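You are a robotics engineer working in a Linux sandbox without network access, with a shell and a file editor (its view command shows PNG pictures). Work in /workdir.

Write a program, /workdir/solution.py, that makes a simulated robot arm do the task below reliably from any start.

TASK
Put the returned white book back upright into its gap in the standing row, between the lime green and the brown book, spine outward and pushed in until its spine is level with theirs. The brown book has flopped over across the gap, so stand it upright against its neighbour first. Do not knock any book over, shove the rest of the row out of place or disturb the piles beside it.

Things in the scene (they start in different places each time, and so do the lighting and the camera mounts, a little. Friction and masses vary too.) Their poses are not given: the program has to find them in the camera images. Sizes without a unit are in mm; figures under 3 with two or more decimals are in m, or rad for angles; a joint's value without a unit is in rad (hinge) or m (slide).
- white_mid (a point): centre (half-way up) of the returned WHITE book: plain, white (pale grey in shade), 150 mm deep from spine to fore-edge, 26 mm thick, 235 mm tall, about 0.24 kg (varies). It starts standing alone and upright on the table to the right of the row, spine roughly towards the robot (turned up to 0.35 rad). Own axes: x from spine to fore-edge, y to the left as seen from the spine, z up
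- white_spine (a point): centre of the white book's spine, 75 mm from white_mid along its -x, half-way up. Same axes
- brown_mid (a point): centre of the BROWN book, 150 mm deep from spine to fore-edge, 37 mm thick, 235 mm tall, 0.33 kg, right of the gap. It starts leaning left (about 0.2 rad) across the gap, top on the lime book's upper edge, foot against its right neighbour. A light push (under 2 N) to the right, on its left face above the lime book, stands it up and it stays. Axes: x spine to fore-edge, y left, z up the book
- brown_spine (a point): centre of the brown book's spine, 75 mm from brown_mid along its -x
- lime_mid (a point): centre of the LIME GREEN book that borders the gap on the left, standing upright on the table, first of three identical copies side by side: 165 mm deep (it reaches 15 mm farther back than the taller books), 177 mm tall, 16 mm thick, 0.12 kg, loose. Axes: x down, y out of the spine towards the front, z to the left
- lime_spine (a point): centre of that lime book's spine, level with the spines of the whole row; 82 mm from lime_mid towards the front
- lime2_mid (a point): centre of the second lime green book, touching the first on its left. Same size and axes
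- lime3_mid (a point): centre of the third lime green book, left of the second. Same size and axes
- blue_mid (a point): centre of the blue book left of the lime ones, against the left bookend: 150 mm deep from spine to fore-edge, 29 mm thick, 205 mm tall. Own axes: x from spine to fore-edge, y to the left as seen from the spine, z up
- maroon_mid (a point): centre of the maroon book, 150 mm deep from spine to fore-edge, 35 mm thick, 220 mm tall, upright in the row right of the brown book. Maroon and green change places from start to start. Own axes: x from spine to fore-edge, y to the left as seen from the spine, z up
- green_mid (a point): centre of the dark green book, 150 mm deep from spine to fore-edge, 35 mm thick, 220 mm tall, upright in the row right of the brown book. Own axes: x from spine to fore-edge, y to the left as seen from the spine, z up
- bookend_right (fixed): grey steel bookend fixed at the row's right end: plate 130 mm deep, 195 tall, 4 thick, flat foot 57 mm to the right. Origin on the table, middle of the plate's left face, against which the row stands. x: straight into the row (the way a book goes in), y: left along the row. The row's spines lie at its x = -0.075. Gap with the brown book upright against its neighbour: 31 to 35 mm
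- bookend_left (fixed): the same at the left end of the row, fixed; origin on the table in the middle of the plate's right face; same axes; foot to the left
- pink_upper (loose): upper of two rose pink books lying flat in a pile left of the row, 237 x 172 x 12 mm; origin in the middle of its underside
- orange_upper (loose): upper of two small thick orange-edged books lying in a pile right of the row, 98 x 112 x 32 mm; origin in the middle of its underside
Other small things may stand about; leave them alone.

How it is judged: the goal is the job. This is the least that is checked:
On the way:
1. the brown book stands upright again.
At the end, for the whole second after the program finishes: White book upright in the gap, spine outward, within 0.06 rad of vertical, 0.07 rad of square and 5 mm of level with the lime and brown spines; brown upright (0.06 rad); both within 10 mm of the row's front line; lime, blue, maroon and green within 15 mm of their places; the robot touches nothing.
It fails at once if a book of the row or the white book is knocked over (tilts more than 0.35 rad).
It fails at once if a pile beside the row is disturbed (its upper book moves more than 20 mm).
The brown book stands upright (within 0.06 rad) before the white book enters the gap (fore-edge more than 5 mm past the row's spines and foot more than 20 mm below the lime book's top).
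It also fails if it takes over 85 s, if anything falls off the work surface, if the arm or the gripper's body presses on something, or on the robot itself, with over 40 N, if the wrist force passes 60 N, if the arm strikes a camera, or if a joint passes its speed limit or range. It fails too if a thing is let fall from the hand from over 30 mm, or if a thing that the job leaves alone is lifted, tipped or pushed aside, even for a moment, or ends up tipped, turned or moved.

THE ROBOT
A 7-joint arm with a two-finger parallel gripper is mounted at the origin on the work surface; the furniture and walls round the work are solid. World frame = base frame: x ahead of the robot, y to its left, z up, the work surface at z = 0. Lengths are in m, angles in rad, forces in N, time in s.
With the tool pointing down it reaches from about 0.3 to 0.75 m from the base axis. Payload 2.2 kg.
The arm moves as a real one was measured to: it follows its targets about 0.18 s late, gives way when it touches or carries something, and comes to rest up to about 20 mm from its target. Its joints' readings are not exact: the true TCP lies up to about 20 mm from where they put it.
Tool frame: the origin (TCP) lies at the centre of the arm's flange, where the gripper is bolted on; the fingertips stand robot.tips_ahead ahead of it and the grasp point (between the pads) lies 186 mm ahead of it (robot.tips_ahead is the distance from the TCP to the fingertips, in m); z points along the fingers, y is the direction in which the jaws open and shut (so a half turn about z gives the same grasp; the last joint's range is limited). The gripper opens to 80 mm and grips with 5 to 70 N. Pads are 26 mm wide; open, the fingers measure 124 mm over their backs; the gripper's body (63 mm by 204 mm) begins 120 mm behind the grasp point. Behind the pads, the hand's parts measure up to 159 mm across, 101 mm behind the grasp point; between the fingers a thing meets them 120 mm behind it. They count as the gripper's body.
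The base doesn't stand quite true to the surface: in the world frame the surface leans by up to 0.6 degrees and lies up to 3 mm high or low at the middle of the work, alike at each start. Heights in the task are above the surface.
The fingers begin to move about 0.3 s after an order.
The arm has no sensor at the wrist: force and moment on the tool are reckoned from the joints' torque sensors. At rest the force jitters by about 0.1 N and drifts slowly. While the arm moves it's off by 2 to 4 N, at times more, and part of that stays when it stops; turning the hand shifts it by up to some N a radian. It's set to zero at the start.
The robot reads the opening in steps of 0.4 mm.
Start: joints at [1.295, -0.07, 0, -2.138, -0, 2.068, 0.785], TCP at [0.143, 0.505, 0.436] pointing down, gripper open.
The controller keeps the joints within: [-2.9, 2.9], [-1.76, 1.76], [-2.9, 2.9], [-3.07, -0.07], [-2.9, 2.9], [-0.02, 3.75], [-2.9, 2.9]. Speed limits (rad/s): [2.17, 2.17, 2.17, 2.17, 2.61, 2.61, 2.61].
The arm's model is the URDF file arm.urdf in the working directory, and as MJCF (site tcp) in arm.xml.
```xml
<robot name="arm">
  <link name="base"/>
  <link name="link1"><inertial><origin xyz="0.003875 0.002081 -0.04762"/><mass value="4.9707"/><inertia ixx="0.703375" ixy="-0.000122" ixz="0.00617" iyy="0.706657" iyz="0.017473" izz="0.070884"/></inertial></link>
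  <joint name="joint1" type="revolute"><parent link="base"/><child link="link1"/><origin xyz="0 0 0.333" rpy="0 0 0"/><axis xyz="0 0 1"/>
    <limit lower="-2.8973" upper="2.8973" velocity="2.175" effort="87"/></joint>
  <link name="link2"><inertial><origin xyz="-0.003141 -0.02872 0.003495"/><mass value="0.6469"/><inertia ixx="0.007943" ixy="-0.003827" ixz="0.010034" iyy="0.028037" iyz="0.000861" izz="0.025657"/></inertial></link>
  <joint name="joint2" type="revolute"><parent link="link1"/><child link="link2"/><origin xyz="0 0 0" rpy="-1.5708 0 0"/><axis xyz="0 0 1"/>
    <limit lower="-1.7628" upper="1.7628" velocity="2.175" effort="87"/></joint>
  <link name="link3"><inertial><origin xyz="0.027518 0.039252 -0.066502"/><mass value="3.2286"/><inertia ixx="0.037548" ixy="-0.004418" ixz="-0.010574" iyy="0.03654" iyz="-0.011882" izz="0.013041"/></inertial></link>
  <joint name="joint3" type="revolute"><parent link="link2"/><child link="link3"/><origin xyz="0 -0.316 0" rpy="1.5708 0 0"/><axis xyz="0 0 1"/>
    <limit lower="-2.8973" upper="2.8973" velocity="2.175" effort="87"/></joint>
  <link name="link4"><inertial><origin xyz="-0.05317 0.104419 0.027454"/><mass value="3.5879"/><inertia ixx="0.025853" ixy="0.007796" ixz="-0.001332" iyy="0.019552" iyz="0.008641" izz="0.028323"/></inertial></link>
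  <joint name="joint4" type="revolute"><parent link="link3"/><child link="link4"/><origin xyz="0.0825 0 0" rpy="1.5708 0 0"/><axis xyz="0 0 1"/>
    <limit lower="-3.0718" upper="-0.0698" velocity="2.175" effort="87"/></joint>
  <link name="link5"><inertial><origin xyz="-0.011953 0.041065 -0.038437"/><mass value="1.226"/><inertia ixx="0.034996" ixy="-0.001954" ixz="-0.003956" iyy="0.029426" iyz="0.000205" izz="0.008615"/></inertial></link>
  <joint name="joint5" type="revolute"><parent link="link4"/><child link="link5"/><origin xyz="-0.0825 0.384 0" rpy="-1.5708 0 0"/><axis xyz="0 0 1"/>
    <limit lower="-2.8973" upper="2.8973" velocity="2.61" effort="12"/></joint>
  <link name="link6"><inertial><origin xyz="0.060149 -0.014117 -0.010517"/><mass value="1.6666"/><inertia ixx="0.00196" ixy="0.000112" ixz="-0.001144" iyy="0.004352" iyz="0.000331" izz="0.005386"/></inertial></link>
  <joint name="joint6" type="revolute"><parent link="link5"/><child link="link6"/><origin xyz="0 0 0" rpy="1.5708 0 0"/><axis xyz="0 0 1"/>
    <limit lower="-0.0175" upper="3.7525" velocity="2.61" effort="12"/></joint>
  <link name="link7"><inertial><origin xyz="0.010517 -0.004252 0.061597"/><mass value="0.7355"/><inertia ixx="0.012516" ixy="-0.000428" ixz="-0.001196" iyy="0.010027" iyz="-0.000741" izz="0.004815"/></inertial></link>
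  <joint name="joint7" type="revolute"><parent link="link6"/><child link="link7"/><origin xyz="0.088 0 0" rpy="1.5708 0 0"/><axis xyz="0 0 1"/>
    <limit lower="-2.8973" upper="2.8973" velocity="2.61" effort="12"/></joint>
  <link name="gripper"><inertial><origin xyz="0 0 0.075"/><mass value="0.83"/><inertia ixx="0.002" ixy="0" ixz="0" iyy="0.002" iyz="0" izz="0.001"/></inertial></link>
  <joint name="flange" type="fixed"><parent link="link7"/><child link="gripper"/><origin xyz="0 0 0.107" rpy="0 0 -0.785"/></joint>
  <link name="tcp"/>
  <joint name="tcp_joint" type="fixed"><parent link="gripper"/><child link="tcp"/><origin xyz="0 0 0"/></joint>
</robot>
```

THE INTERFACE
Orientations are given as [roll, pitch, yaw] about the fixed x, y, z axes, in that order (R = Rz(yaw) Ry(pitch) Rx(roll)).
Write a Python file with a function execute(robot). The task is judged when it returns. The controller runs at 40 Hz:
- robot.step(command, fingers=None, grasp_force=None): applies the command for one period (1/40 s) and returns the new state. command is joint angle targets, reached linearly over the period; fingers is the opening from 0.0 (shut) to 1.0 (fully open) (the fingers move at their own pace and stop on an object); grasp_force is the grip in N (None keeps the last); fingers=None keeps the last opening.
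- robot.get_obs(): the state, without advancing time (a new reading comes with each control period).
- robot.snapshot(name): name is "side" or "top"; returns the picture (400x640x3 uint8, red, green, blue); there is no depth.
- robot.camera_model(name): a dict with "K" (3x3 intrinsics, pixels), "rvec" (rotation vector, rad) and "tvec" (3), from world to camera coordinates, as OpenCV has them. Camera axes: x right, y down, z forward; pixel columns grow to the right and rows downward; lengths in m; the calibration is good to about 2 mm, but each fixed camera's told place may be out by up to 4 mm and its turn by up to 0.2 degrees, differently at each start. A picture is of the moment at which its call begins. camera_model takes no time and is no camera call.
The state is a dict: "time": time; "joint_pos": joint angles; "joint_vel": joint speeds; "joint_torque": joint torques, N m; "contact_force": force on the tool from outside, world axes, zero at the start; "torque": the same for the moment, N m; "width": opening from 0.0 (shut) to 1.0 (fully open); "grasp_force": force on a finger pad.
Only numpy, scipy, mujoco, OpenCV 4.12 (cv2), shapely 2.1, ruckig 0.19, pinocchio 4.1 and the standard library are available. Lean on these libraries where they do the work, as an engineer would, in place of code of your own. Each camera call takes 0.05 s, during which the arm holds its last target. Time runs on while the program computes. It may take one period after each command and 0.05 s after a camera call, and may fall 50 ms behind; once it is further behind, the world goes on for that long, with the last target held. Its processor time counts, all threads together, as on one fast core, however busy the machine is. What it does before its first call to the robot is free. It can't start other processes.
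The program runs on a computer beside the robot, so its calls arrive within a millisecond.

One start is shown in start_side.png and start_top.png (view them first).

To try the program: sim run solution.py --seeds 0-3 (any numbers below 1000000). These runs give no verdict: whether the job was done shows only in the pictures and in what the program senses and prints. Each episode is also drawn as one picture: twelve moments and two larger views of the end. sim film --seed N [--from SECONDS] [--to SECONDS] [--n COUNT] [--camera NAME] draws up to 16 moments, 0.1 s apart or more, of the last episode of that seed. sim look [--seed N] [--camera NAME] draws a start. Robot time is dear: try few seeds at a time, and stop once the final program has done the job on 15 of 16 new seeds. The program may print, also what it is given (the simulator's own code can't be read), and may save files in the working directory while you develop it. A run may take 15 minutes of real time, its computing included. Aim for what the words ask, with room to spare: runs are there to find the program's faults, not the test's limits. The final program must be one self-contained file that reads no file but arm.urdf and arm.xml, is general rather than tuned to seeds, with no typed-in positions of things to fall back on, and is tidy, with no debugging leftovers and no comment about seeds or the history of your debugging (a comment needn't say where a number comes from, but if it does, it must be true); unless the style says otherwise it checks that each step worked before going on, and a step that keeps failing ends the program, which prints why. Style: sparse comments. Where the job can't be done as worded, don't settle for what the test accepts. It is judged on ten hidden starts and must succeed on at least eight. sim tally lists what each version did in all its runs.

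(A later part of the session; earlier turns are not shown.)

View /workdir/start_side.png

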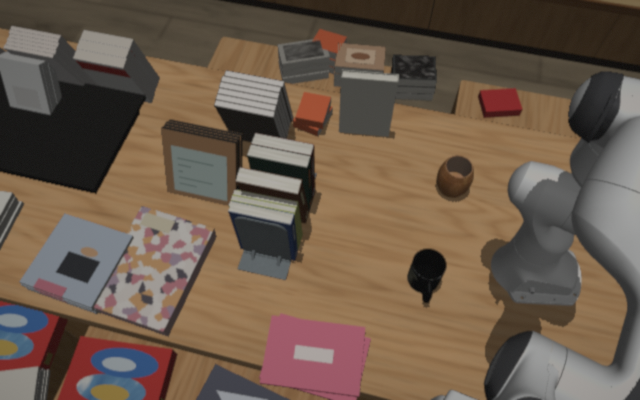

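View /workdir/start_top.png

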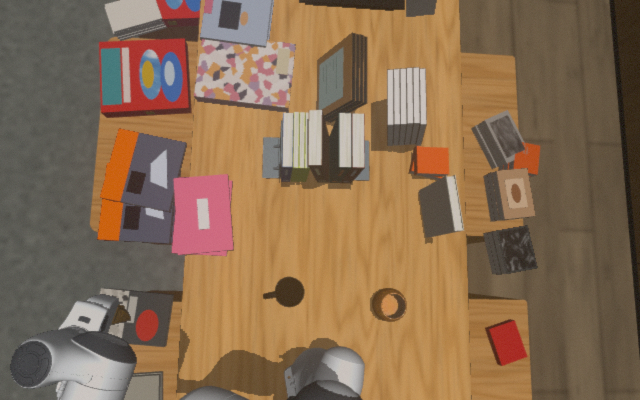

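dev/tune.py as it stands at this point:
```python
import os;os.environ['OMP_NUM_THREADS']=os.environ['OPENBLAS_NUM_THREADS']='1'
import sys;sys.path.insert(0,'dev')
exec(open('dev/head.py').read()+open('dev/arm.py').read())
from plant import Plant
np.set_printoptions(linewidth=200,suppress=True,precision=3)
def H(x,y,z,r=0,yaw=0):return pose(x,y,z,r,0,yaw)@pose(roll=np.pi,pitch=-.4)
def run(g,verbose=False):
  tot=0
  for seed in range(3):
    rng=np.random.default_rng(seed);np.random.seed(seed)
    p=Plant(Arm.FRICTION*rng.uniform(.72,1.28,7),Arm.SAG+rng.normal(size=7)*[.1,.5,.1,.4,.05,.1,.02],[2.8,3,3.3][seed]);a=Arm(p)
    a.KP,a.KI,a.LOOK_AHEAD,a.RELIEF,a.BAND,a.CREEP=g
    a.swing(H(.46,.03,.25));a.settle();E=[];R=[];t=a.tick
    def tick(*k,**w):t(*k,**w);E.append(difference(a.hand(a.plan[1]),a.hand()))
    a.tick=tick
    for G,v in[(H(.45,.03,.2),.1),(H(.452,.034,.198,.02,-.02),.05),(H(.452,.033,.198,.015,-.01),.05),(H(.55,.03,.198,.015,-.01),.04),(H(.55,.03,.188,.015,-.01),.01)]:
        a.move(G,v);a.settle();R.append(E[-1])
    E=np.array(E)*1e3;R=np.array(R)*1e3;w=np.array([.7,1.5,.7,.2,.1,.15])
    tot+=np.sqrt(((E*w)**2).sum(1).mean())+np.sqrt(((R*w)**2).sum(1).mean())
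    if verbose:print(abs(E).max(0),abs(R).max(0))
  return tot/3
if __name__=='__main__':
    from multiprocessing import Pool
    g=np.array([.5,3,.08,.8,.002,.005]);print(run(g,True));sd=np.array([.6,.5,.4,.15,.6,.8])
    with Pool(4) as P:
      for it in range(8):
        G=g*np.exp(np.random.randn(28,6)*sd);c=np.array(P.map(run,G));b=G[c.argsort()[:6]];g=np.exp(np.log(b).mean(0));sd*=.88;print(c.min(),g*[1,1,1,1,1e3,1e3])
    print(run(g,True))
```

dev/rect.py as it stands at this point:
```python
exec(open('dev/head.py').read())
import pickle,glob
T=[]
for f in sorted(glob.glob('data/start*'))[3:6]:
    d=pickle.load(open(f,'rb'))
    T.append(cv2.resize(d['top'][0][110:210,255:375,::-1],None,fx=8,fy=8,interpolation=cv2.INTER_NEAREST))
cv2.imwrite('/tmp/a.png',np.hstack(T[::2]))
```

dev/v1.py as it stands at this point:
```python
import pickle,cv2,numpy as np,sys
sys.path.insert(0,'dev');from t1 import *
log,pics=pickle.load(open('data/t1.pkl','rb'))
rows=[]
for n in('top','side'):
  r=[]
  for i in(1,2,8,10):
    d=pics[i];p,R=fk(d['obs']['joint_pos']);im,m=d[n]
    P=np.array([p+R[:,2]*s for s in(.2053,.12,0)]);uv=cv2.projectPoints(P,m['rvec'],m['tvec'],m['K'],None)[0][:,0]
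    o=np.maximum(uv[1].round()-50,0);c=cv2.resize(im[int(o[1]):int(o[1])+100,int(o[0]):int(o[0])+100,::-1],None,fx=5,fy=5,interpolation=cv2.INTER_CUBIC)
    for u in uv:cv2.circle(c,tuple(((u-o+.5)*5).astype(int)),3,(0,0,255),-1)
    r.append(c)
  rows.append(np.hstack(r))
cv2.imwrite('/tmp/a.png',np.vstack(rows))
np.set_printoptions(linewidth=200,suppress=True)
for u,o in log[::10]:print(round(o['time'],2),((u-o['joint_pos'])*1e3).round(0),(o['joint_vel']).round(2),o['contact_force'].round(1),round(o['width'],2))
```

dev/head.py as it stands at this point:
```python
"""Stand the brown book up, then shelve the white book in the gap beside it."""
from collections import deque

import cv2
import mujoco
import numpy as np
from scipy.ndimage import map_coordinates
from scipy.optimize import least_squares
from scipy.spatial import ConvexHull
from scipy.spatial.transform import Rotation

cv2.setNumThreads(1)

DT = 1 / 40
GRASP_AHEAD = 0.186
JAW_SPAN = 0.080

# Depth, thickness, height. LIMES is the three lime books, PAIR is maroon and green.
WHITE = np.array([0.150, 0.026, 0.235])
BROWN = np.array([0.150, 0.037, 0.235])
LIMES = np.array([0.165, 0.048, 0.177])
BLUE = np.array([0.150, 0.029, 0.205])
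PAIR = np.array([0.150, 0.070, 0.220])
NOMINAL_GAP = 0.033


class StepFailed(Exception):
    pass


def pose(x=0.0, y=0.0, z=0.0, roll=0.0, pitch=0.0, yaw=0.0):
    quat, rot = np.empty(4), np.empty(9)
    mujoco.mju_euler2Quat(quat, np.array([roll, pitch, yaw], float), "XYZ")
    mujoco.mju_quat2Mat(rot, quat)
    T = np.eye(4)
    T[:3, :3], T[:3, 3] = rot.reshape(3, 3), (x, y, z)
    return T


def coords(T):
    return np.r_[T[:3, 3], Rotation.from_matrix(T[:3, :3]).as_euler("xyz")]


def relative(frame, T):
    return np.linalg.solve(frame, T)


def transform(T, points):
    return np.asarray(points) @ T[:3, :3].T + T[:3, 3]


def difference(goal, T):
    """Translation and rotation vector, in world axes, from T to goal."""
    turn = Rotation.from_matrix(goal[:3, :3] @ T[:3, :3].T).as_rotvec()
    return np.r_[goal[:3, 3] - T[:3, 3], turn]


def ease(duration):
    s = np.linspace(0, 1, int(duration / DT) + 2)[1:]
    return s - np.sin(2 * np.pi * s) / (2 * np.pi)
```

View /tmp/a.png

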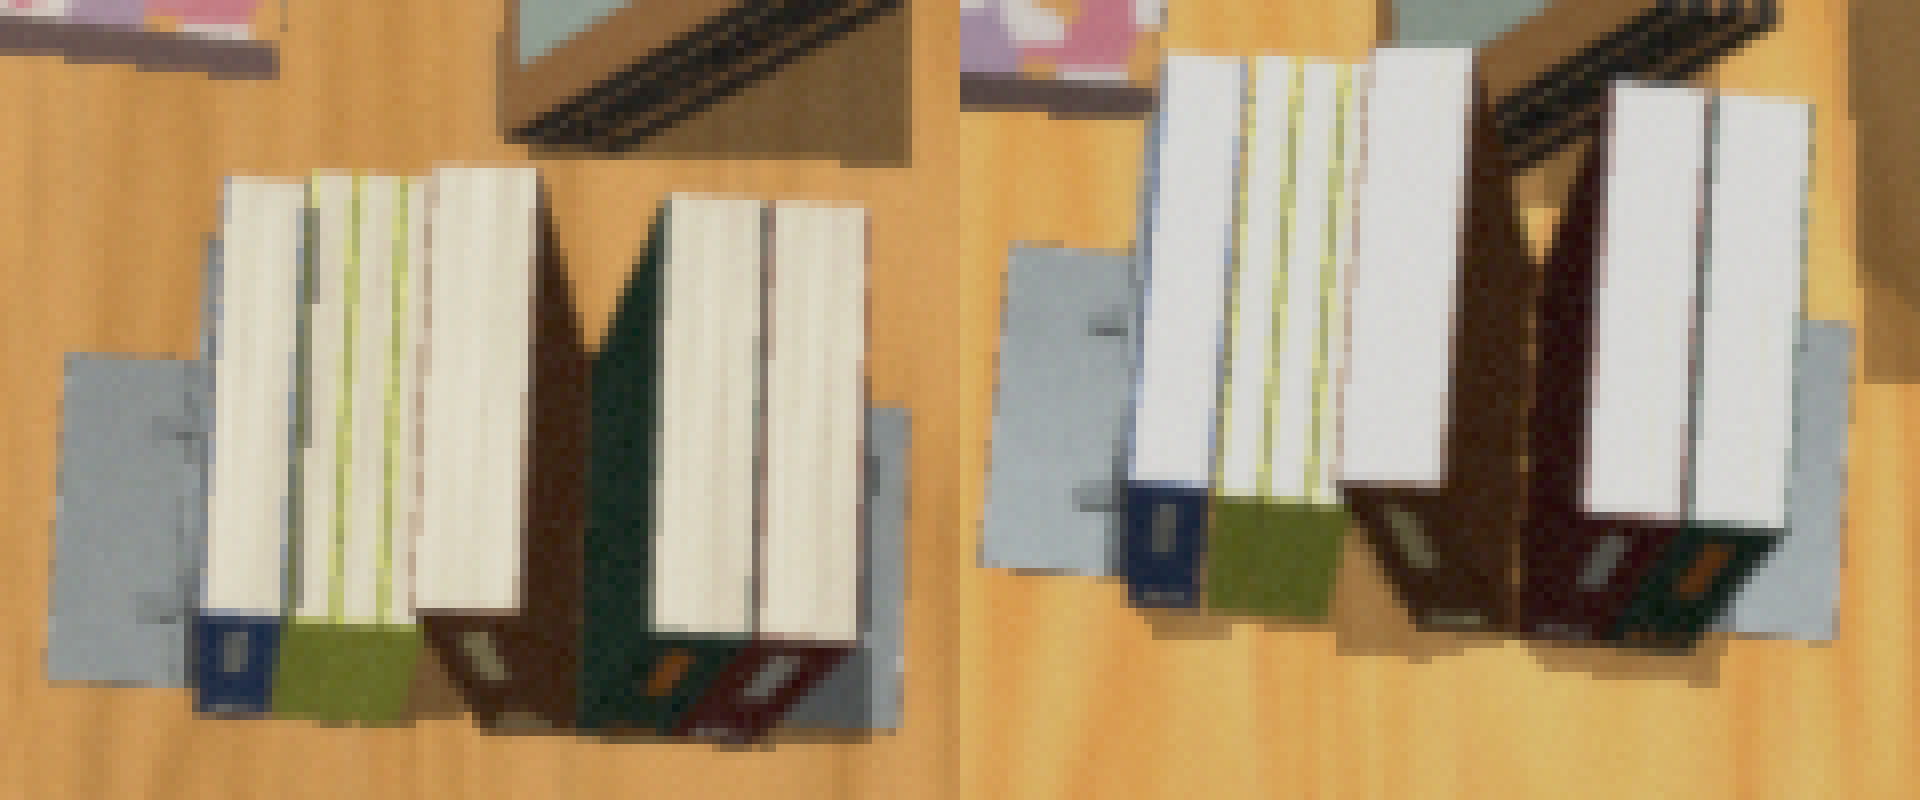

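```bash
cd /workdir; cat > dev/vision.py <<'E'
class View:
    """One picture, with colour channels that are zero on the wood, lit or shaded."""

    def __init__(self, name, image, model, correction):
        self.name, self.K = name, np.array(model["K"])
        self.T = pose(*np.ravel(model["tvec"]))
        self.T[:3, :3] = Rotation.from_rotvec(np.ravel(model["rvec"])).as_matrix()
        self.T = self.T @ correction
        self.eye = np.linalg.inv(self.T)[:3, 3]
        self.rgb = red, green, blue = cv2.split(image.astype(np.float32))
        wood = (red > 1.15 * green) & (green > 1.15 * blue)
        self.wood_green = np.median(green[wood] / red[wood])
        self.wood_blue = np.median(blue[wood] / red[wood])
        self.channels = {"pale": blue - self.wood_blue * red, "lime": green - self.wood_green * red}

    def project(self, points):
        p = transform(self.T, points) @ self.K.T
        return p[..., :2] / p[..., 2:]

    def page_map(self, height):
        """Whiteness, 0 to 1, on a level plane over the workspace; rows run along x."""
        plane = np.array([[0, CELL, MAP_ORIGIN[0]], [CELL, 0, MAP_ORIGIN[1]], [0, 0, height], [0, 0, 1]])
        flat = cv2.warpPerspective(self.channels["pale"], self.K @ self.T[:3] @ plane, MAP_CELLS[::-1],
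                                   flags=cv2.INTER_LINEAR | cv2.WARP_INVERSE_MAP)
        return np.clip(flat / np.percentile(flat, 97), 0, 1).astype(np.float32)


CELL, MAP_ORIGIN, MAP_CELLS = 0.003, np.array([0.2, -0.6]), (250, 350)

# Edges of a unit book (origin at the foot of its spine): ends, inward direction, channel.
EDGES = {
    "top front": ((0, -0.5, 1), (0, 0.5, 1), (1, 0, 0), "pale"),
    "top back": ((1, -0.5, 1), (1, 0.5, 1), (-1, 0, 0), "pale"),
    "top left": ((0, 0.5, 1), (1, 0.5, 1), (0, -1, 0), "pale"),
    "top right": ((0, -0.5, 1), (1, -0.5, 1), (0, 1, 0), "pale"),
    "cover foot": ((0, 0.5, 0), (1, 0.5, 0), (0, 0, 1), "pale"),
    "cover back": ((1, 0.5, 0), (1, 0.5, 1), (-1, 0, 0), "pale"),
    "spine foot": ((0, -0.5, 0), (0, 0.5, 0), (0, 0, 1), "lime"),
    "spine right": ((0, -0.5, 0), (0, -0.5, 1), (0, 1, 0), "lime"),
}
TOP = ["top front", "top back", "top left", "top right"]
WHITE_EDGES = TOP + ["cover foot", "cover back"]
SIZES = {"white": WHITE, "brown": BROWN, "limes": LIMES, "blue": BLUE, "pair": PAIR}
COVER_RIM = {"white": 0.0, "brown": 0.0012, "limes": 0.0012, "blue": 0.0012, "pair": 0.0012}


def corners(xs, ys, zs):
    return np.array([(x, y, z) for x in xs for y in ys for z in zs], float)


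def book_solid(name, T):
    return transform(T, corners((0, 1), (-0.5, 0.5), (0, 1)) * SIZES[name])


def finger_solids(hand, opening, length=0.12):
    """The two wedge-shaped fingers, from their tips back to the given length."""
    wedge = np.vstack([corners((-0.009 - 0.065 * d, 0.009 + 0.065 * d),
                               (opening / 2, opening / 2 + 0.003 + 0.3 * d), [-d]) for d in (0, length)])
    return [transform(hand, wedge * (1, side, 1)) for side in (1, -1)]


def body_solids(hand):
    """The gripper's body and the wrist, a little oversize."""
    ring = np.linspace(0, 2 * np.pi, 12, endpoint=False)
    wrist = [(0.058 * np.cos(a), 0.058 * np.sin(a), z) for a in ring for z in (-0.2, -0.42)]
    return [transform(hand, corners((-0.036, 0.036), (-0.108, 0.108), (-0.13, -0.23))), transform(hand, wrist)]


def hidden(eye, points, solids):
    """Which points have one of the convex solids between them and the eye."""
    blocked = np.zeros(len(points), bool)
    for solid in solids:
        planes = ConvexHull(solid).equations
        rate = (eye - points) @ planes[:, :3].T + 1e-12
        cross = -(points @ planes[:, :3].T + planes[:, 3]) / rate
        blocked |= np.where(rate < 0, cross, 0).max(1) < np.where(rate > 0, cross, 1).min(1)
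    return blocked


def match_tops(views, rectangles, height, yaws):
    """Best (x, y, yaw) for a pattern of page tops (depth, y from, y to) on a darker ground."""
    maps = [view.page_map(height) for view in views]
    outlines = [corners((0, depth), (y0, y1), [0])[[0, 1, 3, 2]] for depth, y0, y1 in rectangles]
    best = (0.0, None)
    for yaw in yaws:
        cells = transform(pose(yaw=yaw), outlines)[..., :2] / CELL
        low = cells.min((0, 1)) - 5
        template = np.zeros((cells.max((0, 1)) - low + 6).astype(int), np.float32)
        for outline in cells - low:
            cv2.fillConvexPoly(template, outline[:, ::-1].round().astype(np.int32), 1.0)
        ring = cv2.dilate(template, np.ones((9, 9))) - template
        kernel = template / template.sum() - ring / ring.sum()
        scores = [cv2.matchTemplate(flat, kernel, cv2.TM_CCORR).clip(0) for flat in maps]
        score = np.sqrt(scores[0] * cv2.dilate(scores[1], np.ones((9, 9))))
        cell = np.unravel_index(score.argmax(), score.shape)
        if score[cell] > best[0]:
            best = (score[cell], np.r_[MAP_ORIGIN + (cell - low) * CELL, yaw])
    if best[0] < 0.2:
        raise StepFailed("the books are not to be found in the pictures")
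    DBG('match', best)
    return best[1]


def measure_edge(view, name, T, edge, solids, reach):
    """Points on a book's edge, the edge's normal in the picture, and where it is seen along that."""
    a, b, inward, channel = EDGES[edge]
    inward = np.array(inward)
    rim = COVER_RIM[name] * inward if edge in ("top left", "top right") else 0
    a, b = a * SIZES[name] + rim, b * SIZES[name] + rim
    start, end, inside = view.project(transform(T, [a, b, a + 0.01 * inward]))
    length = np.linalg.norm(end - start)
    if length < 6:
        return None
    along = (end - start) / length
    normal = np.array([-along[1], along[0]])
    normal *= np.sign(normal @ (inside - start))
    local = a + np.linspace(2.5 / length, 1 - 2.5 / length, int(length / 3))[:, None] * (b - a)
    clear = ~np.any([hidden(view.eye, transform(T, local + s * inward), solids) for s in (-0.003, 0.003)], 0)
    local = local[clear]
    pixels = view.project(transform(T, local))
    steps = np.arange(-reach - 2, reach + 2.1, 0.25)
    grid = pixels[:, None, None] + steps[:, None, None] * normal + np.arange(-1, 2)[:, None] * along
    profile = map_coordinates(view.channels[channel], [grid[..., 1], grid[..., 0]], order=1).mean(2)
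    rise = gaussian_filter1d(profile, 2.5, order=1, mode="nearest") * 4
    peak = (rise * np.exp(-0.5 * (steps / reach) ** 2))[:, 7:-7].argmax(1) + 7
    before, at, after = (rise[np.arange(len(peak)), peak + i] for i in (-1, 0, 1))
    good = (at > before) & (at > after) & (at > 4)
    if good.sum() < 2:
        return None
    shift = steps[peak[good]] + 0.125 * (before - after)[good] / (before - 2 * at + after)[good]
    return Edge(view, name, edge, local[good], normal, pixels[good] @ normal + shift)


Edge = namedtuple("Edge", "view book name points normal seen")


def fit_books(views, layout, guess, spread, wanted, solids=(), reaches=(5, 3, 2, 2)):
    """Fit the parameters of layout(parameters, camera) -> {book: pose} to the wanted edges."""
    def misses(x):
        poses = {view.name: layout(x, view.name) for view in views}
        return [e.view.project(transform(poses[e.view.name][e.book], e.points)) @ e.normal - e.seen
                for e in edges]

    def residuals(x):
        miss = np.concatenate(misses(x)) / 0.5
        return np.r_[np.sign(miss) * np.sqrt(np.log1p(miss**2)), (x - guess) / spread]

    x = guess = np.array(guess, float)
    for reach in reaches:
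        edges = []
        for view in views:
            poses = layout(x, view.name)
            for book, names in wanted.items():
                others = [*solids, *(book_solid(n, T) for n, T in poses.items() if n != book)]
                edges += filter(None, (measure_edge(view, book, poses[book], n, others, reach) for n in names))
        if not edges:
            raise StepFailed("no edge of a book is in sight")
        x = least_squares(residuals, x, x_scale=spread, ftol=1e-3, max_nfev=12).x
    support = Counter()
    for edge, miss in zip(edges, misses(x)):
        support[edge.book] += np.sum(np.abs(miss) < 0.8)
    DBG('fit', views, edges, misses(x), layout, x, support)
    for book in wanted:
        if support[book] < 12:
            raise StepFailed(f"too little of the outline of '{book}' matches the pictures")
    return x


def row_layout(x):
    """Poses of the row's books. The row's frame is at the lime side of the gap, at its front foot."""
    row = pose(*x[:6])
    brown_x, brown_y, brown_lean, brown_yaw, pair_x, pair_y, blue_x, blue_y = x[6:14]
    return {
        "limes": row @ pose(y=LIMES[1] / 2),
        "brown": row @ pose(brown_x, brown_y, roll=-brown_lean, yaw=brown_yaw) @ pose(y=-BROWN[1] / 2),
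        "pair": row @ pose(pair_x, pair_y - PAIR[1] / 2),
        "blue": row @ pose(blue_x, blue_y + BLUE[1] / 2),
    }


ROW_EDGES = {"limes": ["top front", "top back", "top right", "spine foot", "spine right"],
             "brown": TOP, "pair": TOP, "blue": TOP[:3]}


class Scene:
    """What the cameras tell of the books and the hand, in the top camera's world frame."""

    def __init__(self, robot):
        self.robot = robot
        self.corrections = {"top": pose(), "side": pose()}
        self.row_state = self.white = None

    @property
    def row(self):
        return pose(*self.row_state[:6])

    @property
    def gap(self):
        return -self.row_state[7]

    @property
    def brown_lean(self):
        return self.row_state[8]

    def look(self):
        return [View(name, self.robot.snapshot(name), self.robot.camera_model(name), correction)
                for name, correction in self.corrections.items()]

    def survey(self):
        """Find the row and the white book, and register the side camera to the top one."""
        views = self.look()
        pair_y = -NOMINAL_GAP - BROWN[1]
        tops = [(BROWN[0], -0.025, LIMES[1] + BLUE[1]), (PAIR[0], pair_y - PAIR[1], pair_y)]
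        row_x, row_y, row_yaw = match_tops(views, tops, PAIR[2], np.arange(-0.4, 0.41, 0.04))
        white = match_tops(views, [(WHITE[0], -0.012, 0.012)], WHITE[2], np.arange(-0.9, 0.91, 0.04))
        pivot = pose(row_x, row_y, yaw=row_yaw)
        white = coords(relative(pivot, pose(*white[:2], yaw=white[2])))[[0, 1, 5]]

        def correction(x):
            return pivot @ pose(*x[17:]) @ np.linalg.inv(pivot)

        def layout(x, camera):
            poses = {**row_layout(x), "white": pose(*x[:6]) @ pose(*x[14:16], yaw=x[16])}
            shift = correction(x) if camera == "side" else pose()
            return {name: shift @ T for name, T in poses.items()}

        guess = np.r_[coords(pivot), 0, -NOMINAL_GAP, 0.19, 0, 0, pair_y, 0, LIMES[1], white, np.zeros(6)]
        spread = np.r_[0.01, 0.01, 0.003, 0.005, 0.005, 0.05, 0.002, 0.003, 0.02, 0.01, 0.001, 0.004, 0.001,
                       0.002, 0.01, 0.01, 0.05, [0.005] * 3, [0.002] * 3]
        x = fit_books(views, layout, guess, spread, {**ROW_EDGES, "white": WHITE_EDGES}, reaches=(5, 4, 3, 2, 2))
        self.row_state, self.white = x[:14], layout(x, "top")["white"]
        self.corrections["side"] = self.corrections["side"] @ correction(x)
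        DBG('survey', x, coords(self.white))

    def refit_row(self, solids):
        """Measure the row again, with the brown book anywhere from upright to leaning."""
        views = self.look()

        def page_contrast(lean):
            brown = row_layout(np.r_[self.row_state[:8], lean, self.row_state[9:]])["brown"]
            xs = np.linspace(0.02, 0.13, 12)
            pages, cover = corners(xs, (-0.01, 0.012), [BROWN[2]]), corners(xs, [BROWN[1] / 2], [0.215])
            side = views[1]
            bright, dark = (map_coordinates(side.channels["pale"], side.project(transform(brown, p)).T[::-1], order=1)
                            for p in (pages, cover))
            return bright.mean() - dark.mean()

        guess = self.row_state.copy()
        guess[8] = max(np.arange(0, 0.24, 0.01), key=page_contrast)
        spread = [0.002, 0.002, 0.0005, 0.002, 0.002, 0.005, 0.004, 0.001, 0.02, 0.02, 0.002, 0.003, 0.002, 0.002]
        self.row_state = fit_books(views, lambda x, _: row_layout(x), guess, spread, ROW_EDGES, solids, (3, 2, 2))
        DBG('row', self.row_state)

    def refit_white(self, guess, spread, solids, reaches=(4, 3, 2, 2)):
        row = row_layout(self.row_state)
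        x = fit_books(self.look(), lambda x, _: {**row, "white": guess @ pose(*x)}, np.zeros(6), spread,
                      {"white": WHITE_EDGES}, solids, reaches)
        self.white = guess @ pose(*x)
        DBG('white', x)

    def hand_error(self, hand, opening):
        """Where the amber fingers are seen, less where they are believed to be."""
        rows, shifts = [np.eye(3) / 0.03], [np.zeros(3)]
        half, search, zoom = 50, 16, 3
        for view in self.look():
            tip = view.project(hand[:3, 3])
            red, green, blue = (cv2.resize(cv2.getRectSubPix(c, (2 * half, 2 * half), tuple(tip)), None,
                                           fx=zoom, fy=zoom) for c in view.rgb)
            amber = np.clip((view.wood_blue * (red - 15) - blue) / (0.2 * red + 1), 0, 1)
            amber *= np.abs(green / (red + 1) - view.wood_green) < 0.13

            def paint(solids):
                canvas = np.zeros_like(amber)
                for solid in solids:
                    pixels = (view.project(solid) - tip + half) * zoom - 0.5
                    cv2.fillConvexPoly(canvas, cv2.convexHull(pixels.round().astype(np.int32)), 1.0)
                return canvas[search * zoom:-search * zoom, search * zoom:-search * zoom]

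            free = 1 - paint(body_solids(hand))
            ends = paint(finger_solids(hand, opening, 0.08)) * free
            ring = cv2.dilate(ends, np.ones((19, 19))) * (1 - paint(finger_solids(hand, opening, 0.14))) * free
            score = cv2.matchTemplate(amber, (ends - ring) / (ends.sum() + 1), cv2.TM_CCORR)
            _, best, _, at = cv2.minMaxLoc(score)
            DBG('hand', view, tip, amber, ends, best, at)
            if best < 0.3:
                raise StepFailed(f"the {view.name} camera does not see the fingers")
            rows.append((view.project(hand[:3, 3] + 1e-3 * np.eye(3)) - tip).T / 1e-3)
            shifts.append(np.array(at) / zoom - search)
        return np.linalg.lstsq(np.vstack(rows), np.concatenate(shifts), rcond=None)[0]


E
sed -i 's/from collections import deque/from collections import Counter, deque, namedtuple/; s/import map_coordinates/import gaussian_filter1d, map_coordinates/' dev/head.py
cat > dev/off.py <<'E'
import os;os.environ['OMP_NUM_THREADS']=os.environ['OPENBLAS_NUM_THREADS']='1'
exec(''.join(open(f'dev/{n}.py').read() for n in('head','arm','vision')))
import pickle,glob,time,collections
np.set_printoptions(linewidth=220,suppress=True,precision=1)
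RES=collections.defaultdict(list);IM=[];HI=[];QUIET=[]
def DBG(k,*a):
    if k=='fit':
        views,edges,miss,layout,x,sup=a;ims=[]
        for e,m in zip(edges,miss):RES[e.view.name,e.book,e.name].append((np.median(m),len(m)))
        for v in views:
            P=np.vstack([v.project(book_solid(n,T)) for n,T in layout(x,v.name).items()]);o=((P.min(0)+P.max(0))/2-100).astype(int).clip(0);Z=4
            im=cv2.resize(cv2.merge(v.rgb[::-1])[o[1]:o[1]+200,o[0]:o[0]+200],(800,800),interpolation=cv2.INTER_CUBIC).clip(0,255).astype(np.uint8)
            for e,m in zip(edges,miss):
                if e.view is v:
                    for p,mm in zip(v.project(transform(layout(x,v.name)[e.book],e.points)),m):cv2.circle(im,tuple(((p-o+.5)*Z).astype(int)),1,(0,255,0) if abs(mm)<.8 else (0,0,255),-1)
            ims.append(im)
        IM.append(np.hstack(ims))
        if not QUIET:print({k:int(v) for k,v in sup.items()})
    elif k=='hand':
        v,tip,amber,ends,best,at=a
        if not QUIET:print(v.name,round(best,2),np.array(at)/3-16)
        im=cv2.resize(cv2.getRectSubPix(cv2.merge(v.rgb[::-1]),(100,100),tuple(tip)),None,fx=3,fy=3).astype(np.uint8)
        cv2.drawContours(im,cv2.findContours(ends.astype(np.uint8),0,1)[0],-1,(255,0,0),1,offset=at);HI.append(np.vstack([im,cv2.merge([(amber*255).astype(np.uint8)]*3)]))
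    elif QUIET:pass
    elif k=='match':print(k,round(a[0][0],2),a[0][1]*1e3)
    else:print(k,*[np.array(x)*1e3 for x in a])
class Fake:
    tips_ahead=.2053
    def __init__(s,d):s.d=d
    def snapshot(s,n):return s.d[n][0]
    def camera_model(s,n):return s.d[n][1]
    def get_obs(s):return s.d['obs']
def res():
    for k in sorted(RES):a=np.array(RES[k]);print(k,len(a),'%.2f +- %.2f n=%d'%(a[:,0].mean(),a[:,0].std(),a[:,1].mean()))
if __name__=='__main__':
    for f in sorted(glob.glob('data/start*')):
        s=Scene(Fake(pickle.load(open(f,'rb'))));t=time.time();s.survey();print(time.time()-t)
    res();cv2.imwrite('/tmp/a.png',np.vstack(IM[:2]))
    pics=pickle.load(open('data/t1.pkl','rb'))[1];s=Scene(Fake(pics[0]));s.survey()
    for i in(1,2,3,7,9,10):
        s.robot=Fake(pics[i]);a=Arm(s.robot);print(i,s.hand_error(a.hand(),a.opening)*1e3)
    cv2.imwrite('/tmp/b.png',np.vstack([np.hstack(HI[::2]),np.hstack(HI[1::2])]))
E
python dev/off.py
```

View /tmp/a.png

View /tmp/b.png

```text
match 0.56 [565.2  52.5 -80. ]
match 0.63 [ 362.7 -285.   -60. ]
{'limes': 14, 'brown': 61, 'pair': 82, 'blue': 37, 'white': 101}
survey [ 567.7   49.6   -0.7  -10.7   -4.6  -67.2   -0.5  -35.2  191.3   -2.    -0.6  -73.6   -0.7   48.1 -180.5 -348.6    1.5    1.     1.3    3.1   -1.4   -1.1    0.8] [ 364.2 -286.1    2.2  -10.7   -4.5  -65.7]
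0.4849982261657715
match 0.51 [539.1  19.9  40. ]
match 0.56 [539.2  12.   20. ]
{'limes': 24, 'brown': 42, 'pair': 76, 'blue': 31, 'white': 22}
survey [539.9  22.5  -1.3  -2.8  -2.4  36.3   0.5 -33.3 183.5  -5.2   0.3 -72.5  -0.1  48.2   0.2  -6.6  28.    1.4  -5.1   3.8  -0.   -0.4   0.2] [540.4  15.8  -1.3  -2.9  -2.4  64.3]
0.43317222595214844
match 0.55 [524.1  10.9  40. ]
match 0.58 [524.2   3.   20. ]
{'limes': 22, 'brown': 40, 'pair': 72, 'blue': 32, 'white': 24}
survey [525.4  13.   -1.   -5.8  -4.5  22.9   0.3 -33.5 185.2  -1.8   0.4 -72.8  -0.1  49.6   0.2  -5.4  -3.7  -0.8   1.4   4.9  -0.6  -1.2  -0.3] [525.7   7.6  -1.   -5.8  -4.5  19.2]
0.4079442024230957
match 0.51 [535.6  55.9 -40. ]
match 0.56 [ 534.2   50.9 -100. ]
{'limes': 6, 'brown': 42, 'pair': 93, 'blue': 30, 'white': 26}
Traceback (most recent call last):
  File "/workdir/dev/off.py", line 37, in <module>
    s=Scene(Fake(pickle.load(open(f,'rb'))));t=time.time();s.survey();print(time.time()-t)
                                                           ~~~~~~~~^^
  File "<string>", line 415, in survey
  File "<string>", line 350, in fit_books
StepFailed: too little of the outline of 'limes' matches the pictures
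```

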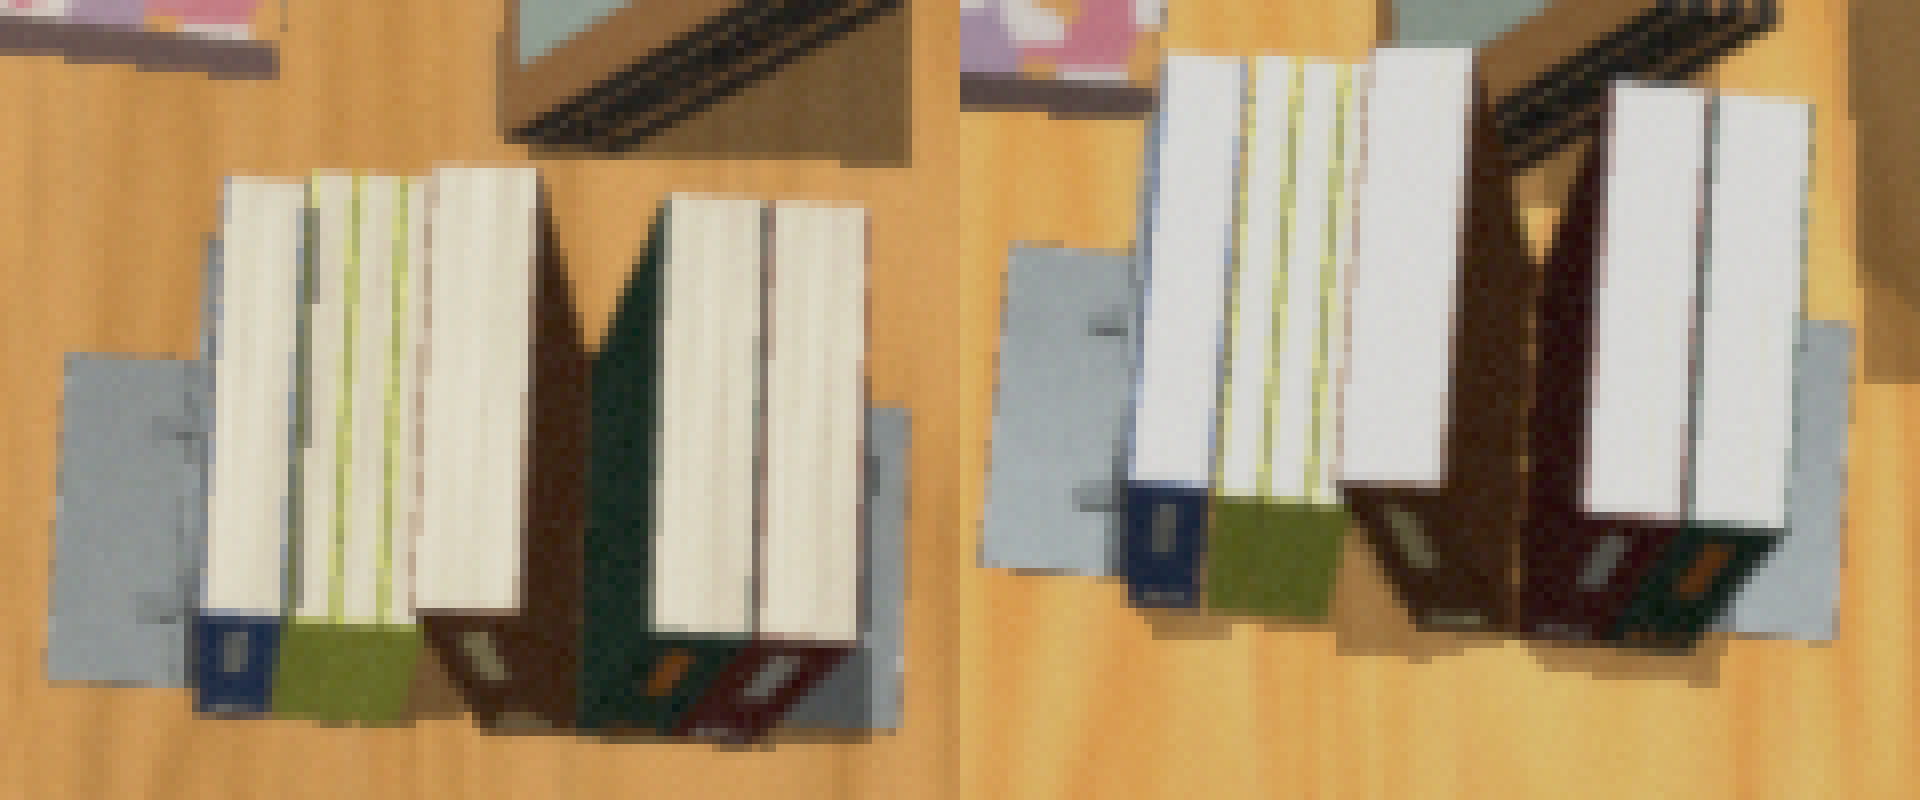

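```text
The path /tmp/b.png does not exist. Please provide a valid path.
```

```bash
cd /workdir; python - <<'E'
s=open('dev/vision.py').read()
s=s.replace("def match_tops(views, rectangles, height, yaws):","def match_tops(views, rectangles, height, yaws, right_of=np.inf):")
s=s.replace("        cell = np.unravel_index(score.argmax()","        score[:, MAP_ORIGIN[1] + (np.arange(score.shape[1]) - low[1]) * CELL > right_of] = 0\n        cell = np.unravel_index(score.argmax()")
s=s.replace("np.arange(-0.9, 0.91, 0.04))","np.arange(-0.8, 0.81, 0.04),\n                           right_of=row_y + pair_y - PAIR[1] - 0.06)")
s=s.replace("if support[book] < 12:","if support[book] < 1:")
open('dev/vision.py','w').write(s)
E
python dev/off.py
```

View /tmp/a.png

View /tmp/b.png

```text
match 0.56 [565.2  52.5 -80. ]
match 0.63 [ 363.  -282.1  -80. ]
{'limes': 18, 'brown': 81, 'pair': 85, 'blue': 34, 'white': 99}
survey [ 567.9   49.3   -0.9  -10.7   -4.6  -66.7   -0.7  -35.7  194.1   -3.    -0.8  -73.4   -0.6   48.2 -180.7 -348.4    1.3    0.9    1.5    3.4   -1.4   -1.     0.6] [ 364.3 -286.2    2.   -10.7   -4.6  -65.4]
0.5646262168884277
match 0.51 [539.1  19.9  40. ]
match 0.5 [ 375.  -324.1  -80. ]
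{'limes': 28, 'brown': 76, 'pair': 79, 'blue': 32, 'white': 103}
survey [ 540.1   21.5   -1.9   -6.8   -2.8   35.7    0.6  -35.7  193.2   -6.1    0.4  -72.5   -0.2   48.2 -174.6 -343.  -120.5    1.3   -5.5    3.7   -1.6   -0.4   -0.2] [ 377.8 -327.5   -0.1   -6.4   -3.6  -84.8]
0.5289878845214844
match 0.55 [524.1  10.9  40. ]
match 0.53 [ 400.9 -318.3  240. ]
{'limes': 28, 'brown': 69, 'pair': 70, 'blue': 33, 'white': 108}
survey [ 525.7   11.9   -2.3  -10.7   -5.5   22.8    0.7  -35.1  189.7   -3.7    0.6  -72.8   -0.1   47.9 -129.9 -329.8  209.4   -0.5    1.     2.7   -2.6   -1.2   -0.6] [ 403.4 -320.7    0.5  -11.6   -3.1  232.1]
0.5110106468200684
match 0.51 [535.6  55.9 -40. ]
match 0.45 [ 374.3 -277.  -280. ]
{'limes': 28, 'brown': 74, 'pair': 88, 'blue': 33, 'white': 105}
survey [ 534.3   53.7   -1.    -7.9   -2.5  -35.3    0.3  -35.8  193.1   -4.8   -0.1  -70.6    0.2   48.1 -146.2 -339.7 -227.9   -5.3    3.3   -4.    -0.9   -0.7    0.7] [ 376.2 -280.6    1.3   -7.1   -4.2 -263.2]
0.5544760227203369
match 0.51 [553.2  28.5 -80. ]
match 0.45 [ 704. -252.    0.]
{'limes': 21, 'brown': 65, 'pair': 80, 'blue': 33, 'white': 48}
survey [ 555.1   28.6    1.1   -0.1   -4.6  -94.3   -0.6  -35.2  197.1   -4.9   -0.7  -71.8   -0.5   48.2  176.  -263.8   94.5    0.8    7.2   -0.3   -0.7   -0.8    0.5] [ 705.5 -250.6    1.9   -0.5   -4.5    0.2]
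0.4958655834197998
match 0.55 [580.2  40.5 -80. ]
match 0.59 [ 390.4 -318.1  120. ]
{'limes': 22, 'brown': 76, 'pair': 69, 'blue': 35, 'white': 100}
survey [ 583.1   41.3   -3.3  -11.5   -2.7 -100.1   -0.3  -35.8  191.3   -1.8   -0.3  -73.9   -0.1   47.9 -155.3 -382.1  231.1    5.5   -1.5   -1.    -1.6   -0.2    1.7] [ 390.4 -323.4    0.7  -11.8   -0.   131.1]
0.5142264366149902
('side', 'blue', 'top back') 1 -0.13 +- 0.00 n=3
('side', 'blue', 'top front') 1 0.38 +- 0.00 n=2
('side', 'blue', 'top left') 6 -0.02 +- 0.02 n=17
('side', 'brown', 'top back') 6 0.01 +- 0.05 n=4
('side', 'brown', 'top front') 6 0.09 +- 0.08 n=4
('side', 'brown', 'top left') 6 0.21 +- 0.05 n=15
('side', 'brown', 'top right') 6 0.19 +- 0.13 n=14
('side', 'limes', 'spine foot') 6 -0.13 +- 0.07 n=4
('side', 'limes', 'spine right') 6 -0.09 +- 0.14 n=6
('side', 'limes', 'top back') 3 -0.37 +- 0.18 n=3
('side', 'limes', 'top right') 4 -0.02 +- 0.12 n=3
('side', 'pair', 'top back') 6 0.09 +- 0.07 n=6
('side', 'pair', 'top front') 6 0.17 +- 0.10 n=5
('side', 'pair', 'top left') 6 0.09 +- 0.05 n=14
('side', 'pair', 'top right') 6 0.43 +- 0.10 n=10
('side', 'white', 'cover back') 5 -0.00 +- 0.02 n=14
('side', 'white', 'cover foot') 5 -0.12 +- 0.06 n=12
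('side', 'white', 'top back') 2 -0.06 +- 0.07 n=2
('side', 'white', 'top front') 4 -0.15 +- 0.18 n=2
('side', 'white', 'top left') 5 0.10 +- 0.05 n=14
('side', 'white', 'top right') 6 0.01 +- 0.19 n=5
('top', 'blue', 'top back') 6 0.09 +- 0.15 n=2
('top', 'blue', 'top front') 6 0.10 +- 0.07 n=2
('top', 'blue', 'top left') 6 0.11 +- 0.07 n=10
('top', 'brown', 'top back') 6 -0.03 +- 0.05 n=3
('top', 'brown', 'top front') 6 -0.16 +- 0.11 n=3
('top', 'brown', 'top left') 6 -0.45 +- 0.15 n=13
('top', 'brown', 'top right') 6 -0.17 +- 0.05 n=14
('top', 'limes', 'spine foot') 6 -0.10 +- 0.10 n=4
('top', 'limes', 'spine right') 6 -0.08 +- 0.08 n=3
('top', 'limes', 'top back') 5 -0.58 +- 0.17 n=3
('top', 'pair', 'top back') 6 -0.06 +- 0.05 n=7
('top', 'pair', 'top front') 6 -0.07 +- 0.03 n=6
('top', 'pair', 'top left') 6 0.05 +- 0.03 n=14
('top', 'pair', 'top right') 6 -0.03 +- 0.10 n=13
('top', 'white', 'cover back') 5 -0.03 +- 0.06 n=8
('top', 'white', 'cover foot') 6 0.01 +- 0.03 n=14
('top', 'white', 'top front') 3 -0.06 +- 0.00 n=2
('top', 'white', 'top left') 5 -0.01 +- 0.04 n=16
('top', 'white', 'top right') 6 0.03 +- 0.05 n=15
match 0.51 [535.6  55.9 -40. ]
match 0.45 [ 374.3 -277.  -280. ]
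{'limes': 28, 'brown': 74, 'pair': 88, 'blue': 33, 'white': 105}
survey [ 534.3   53.7   -1.    -7.9   -2.5  -35.3    0.3  -35.8  193.1   -4.8   -0.1  -70.6    0.2   48.1 -146.2 -339.7 -227.9   -5.3    3.3   -4.    -0.9   -0.7    0.7] [ 376.2 -280.6    1.3   -7.1   -4.2 -263.2]
top 0.67 [-2.   1.3]
side 0.1 [3.3 2.3]
Traceback (most recent call last):
  File "/workdir/dev/off.py", line 41, in <module>
    s.robot=Fake(pics[i]);a=Arm(s.robot);print(i,s.hand_error(a.hand(),a.opening)*1e3)
                                                 ~~~~~~~~~~~~^^^^^^^^^^^^^^^^^^^^
  File "<string>", line 473, in hand_error
StepFailed: the side camera does not see the fingers
```

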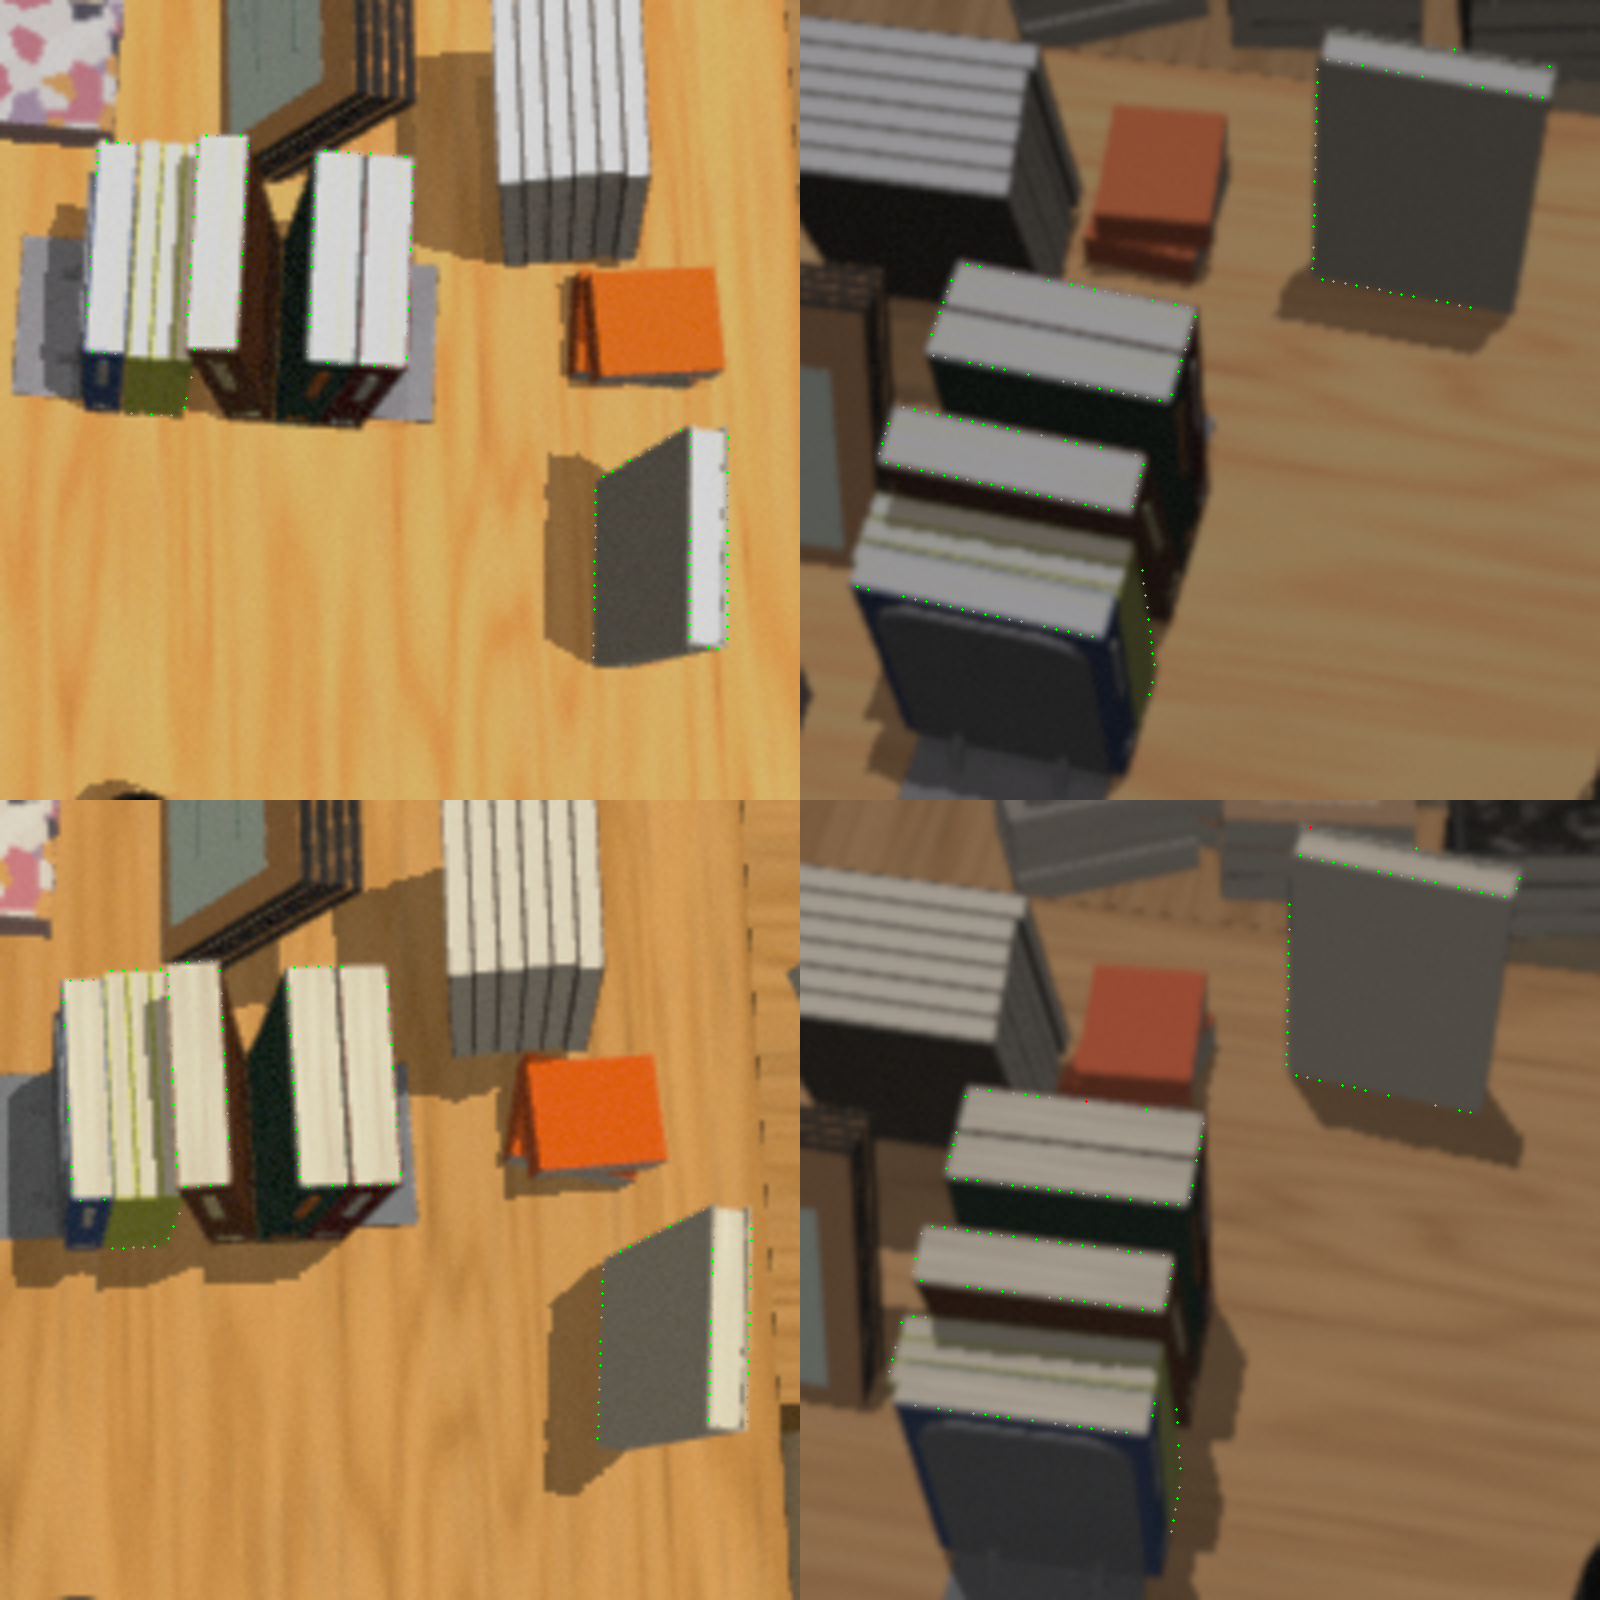

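```text
The path /tmp/b.png does not exist. Please provide a valid path.
```

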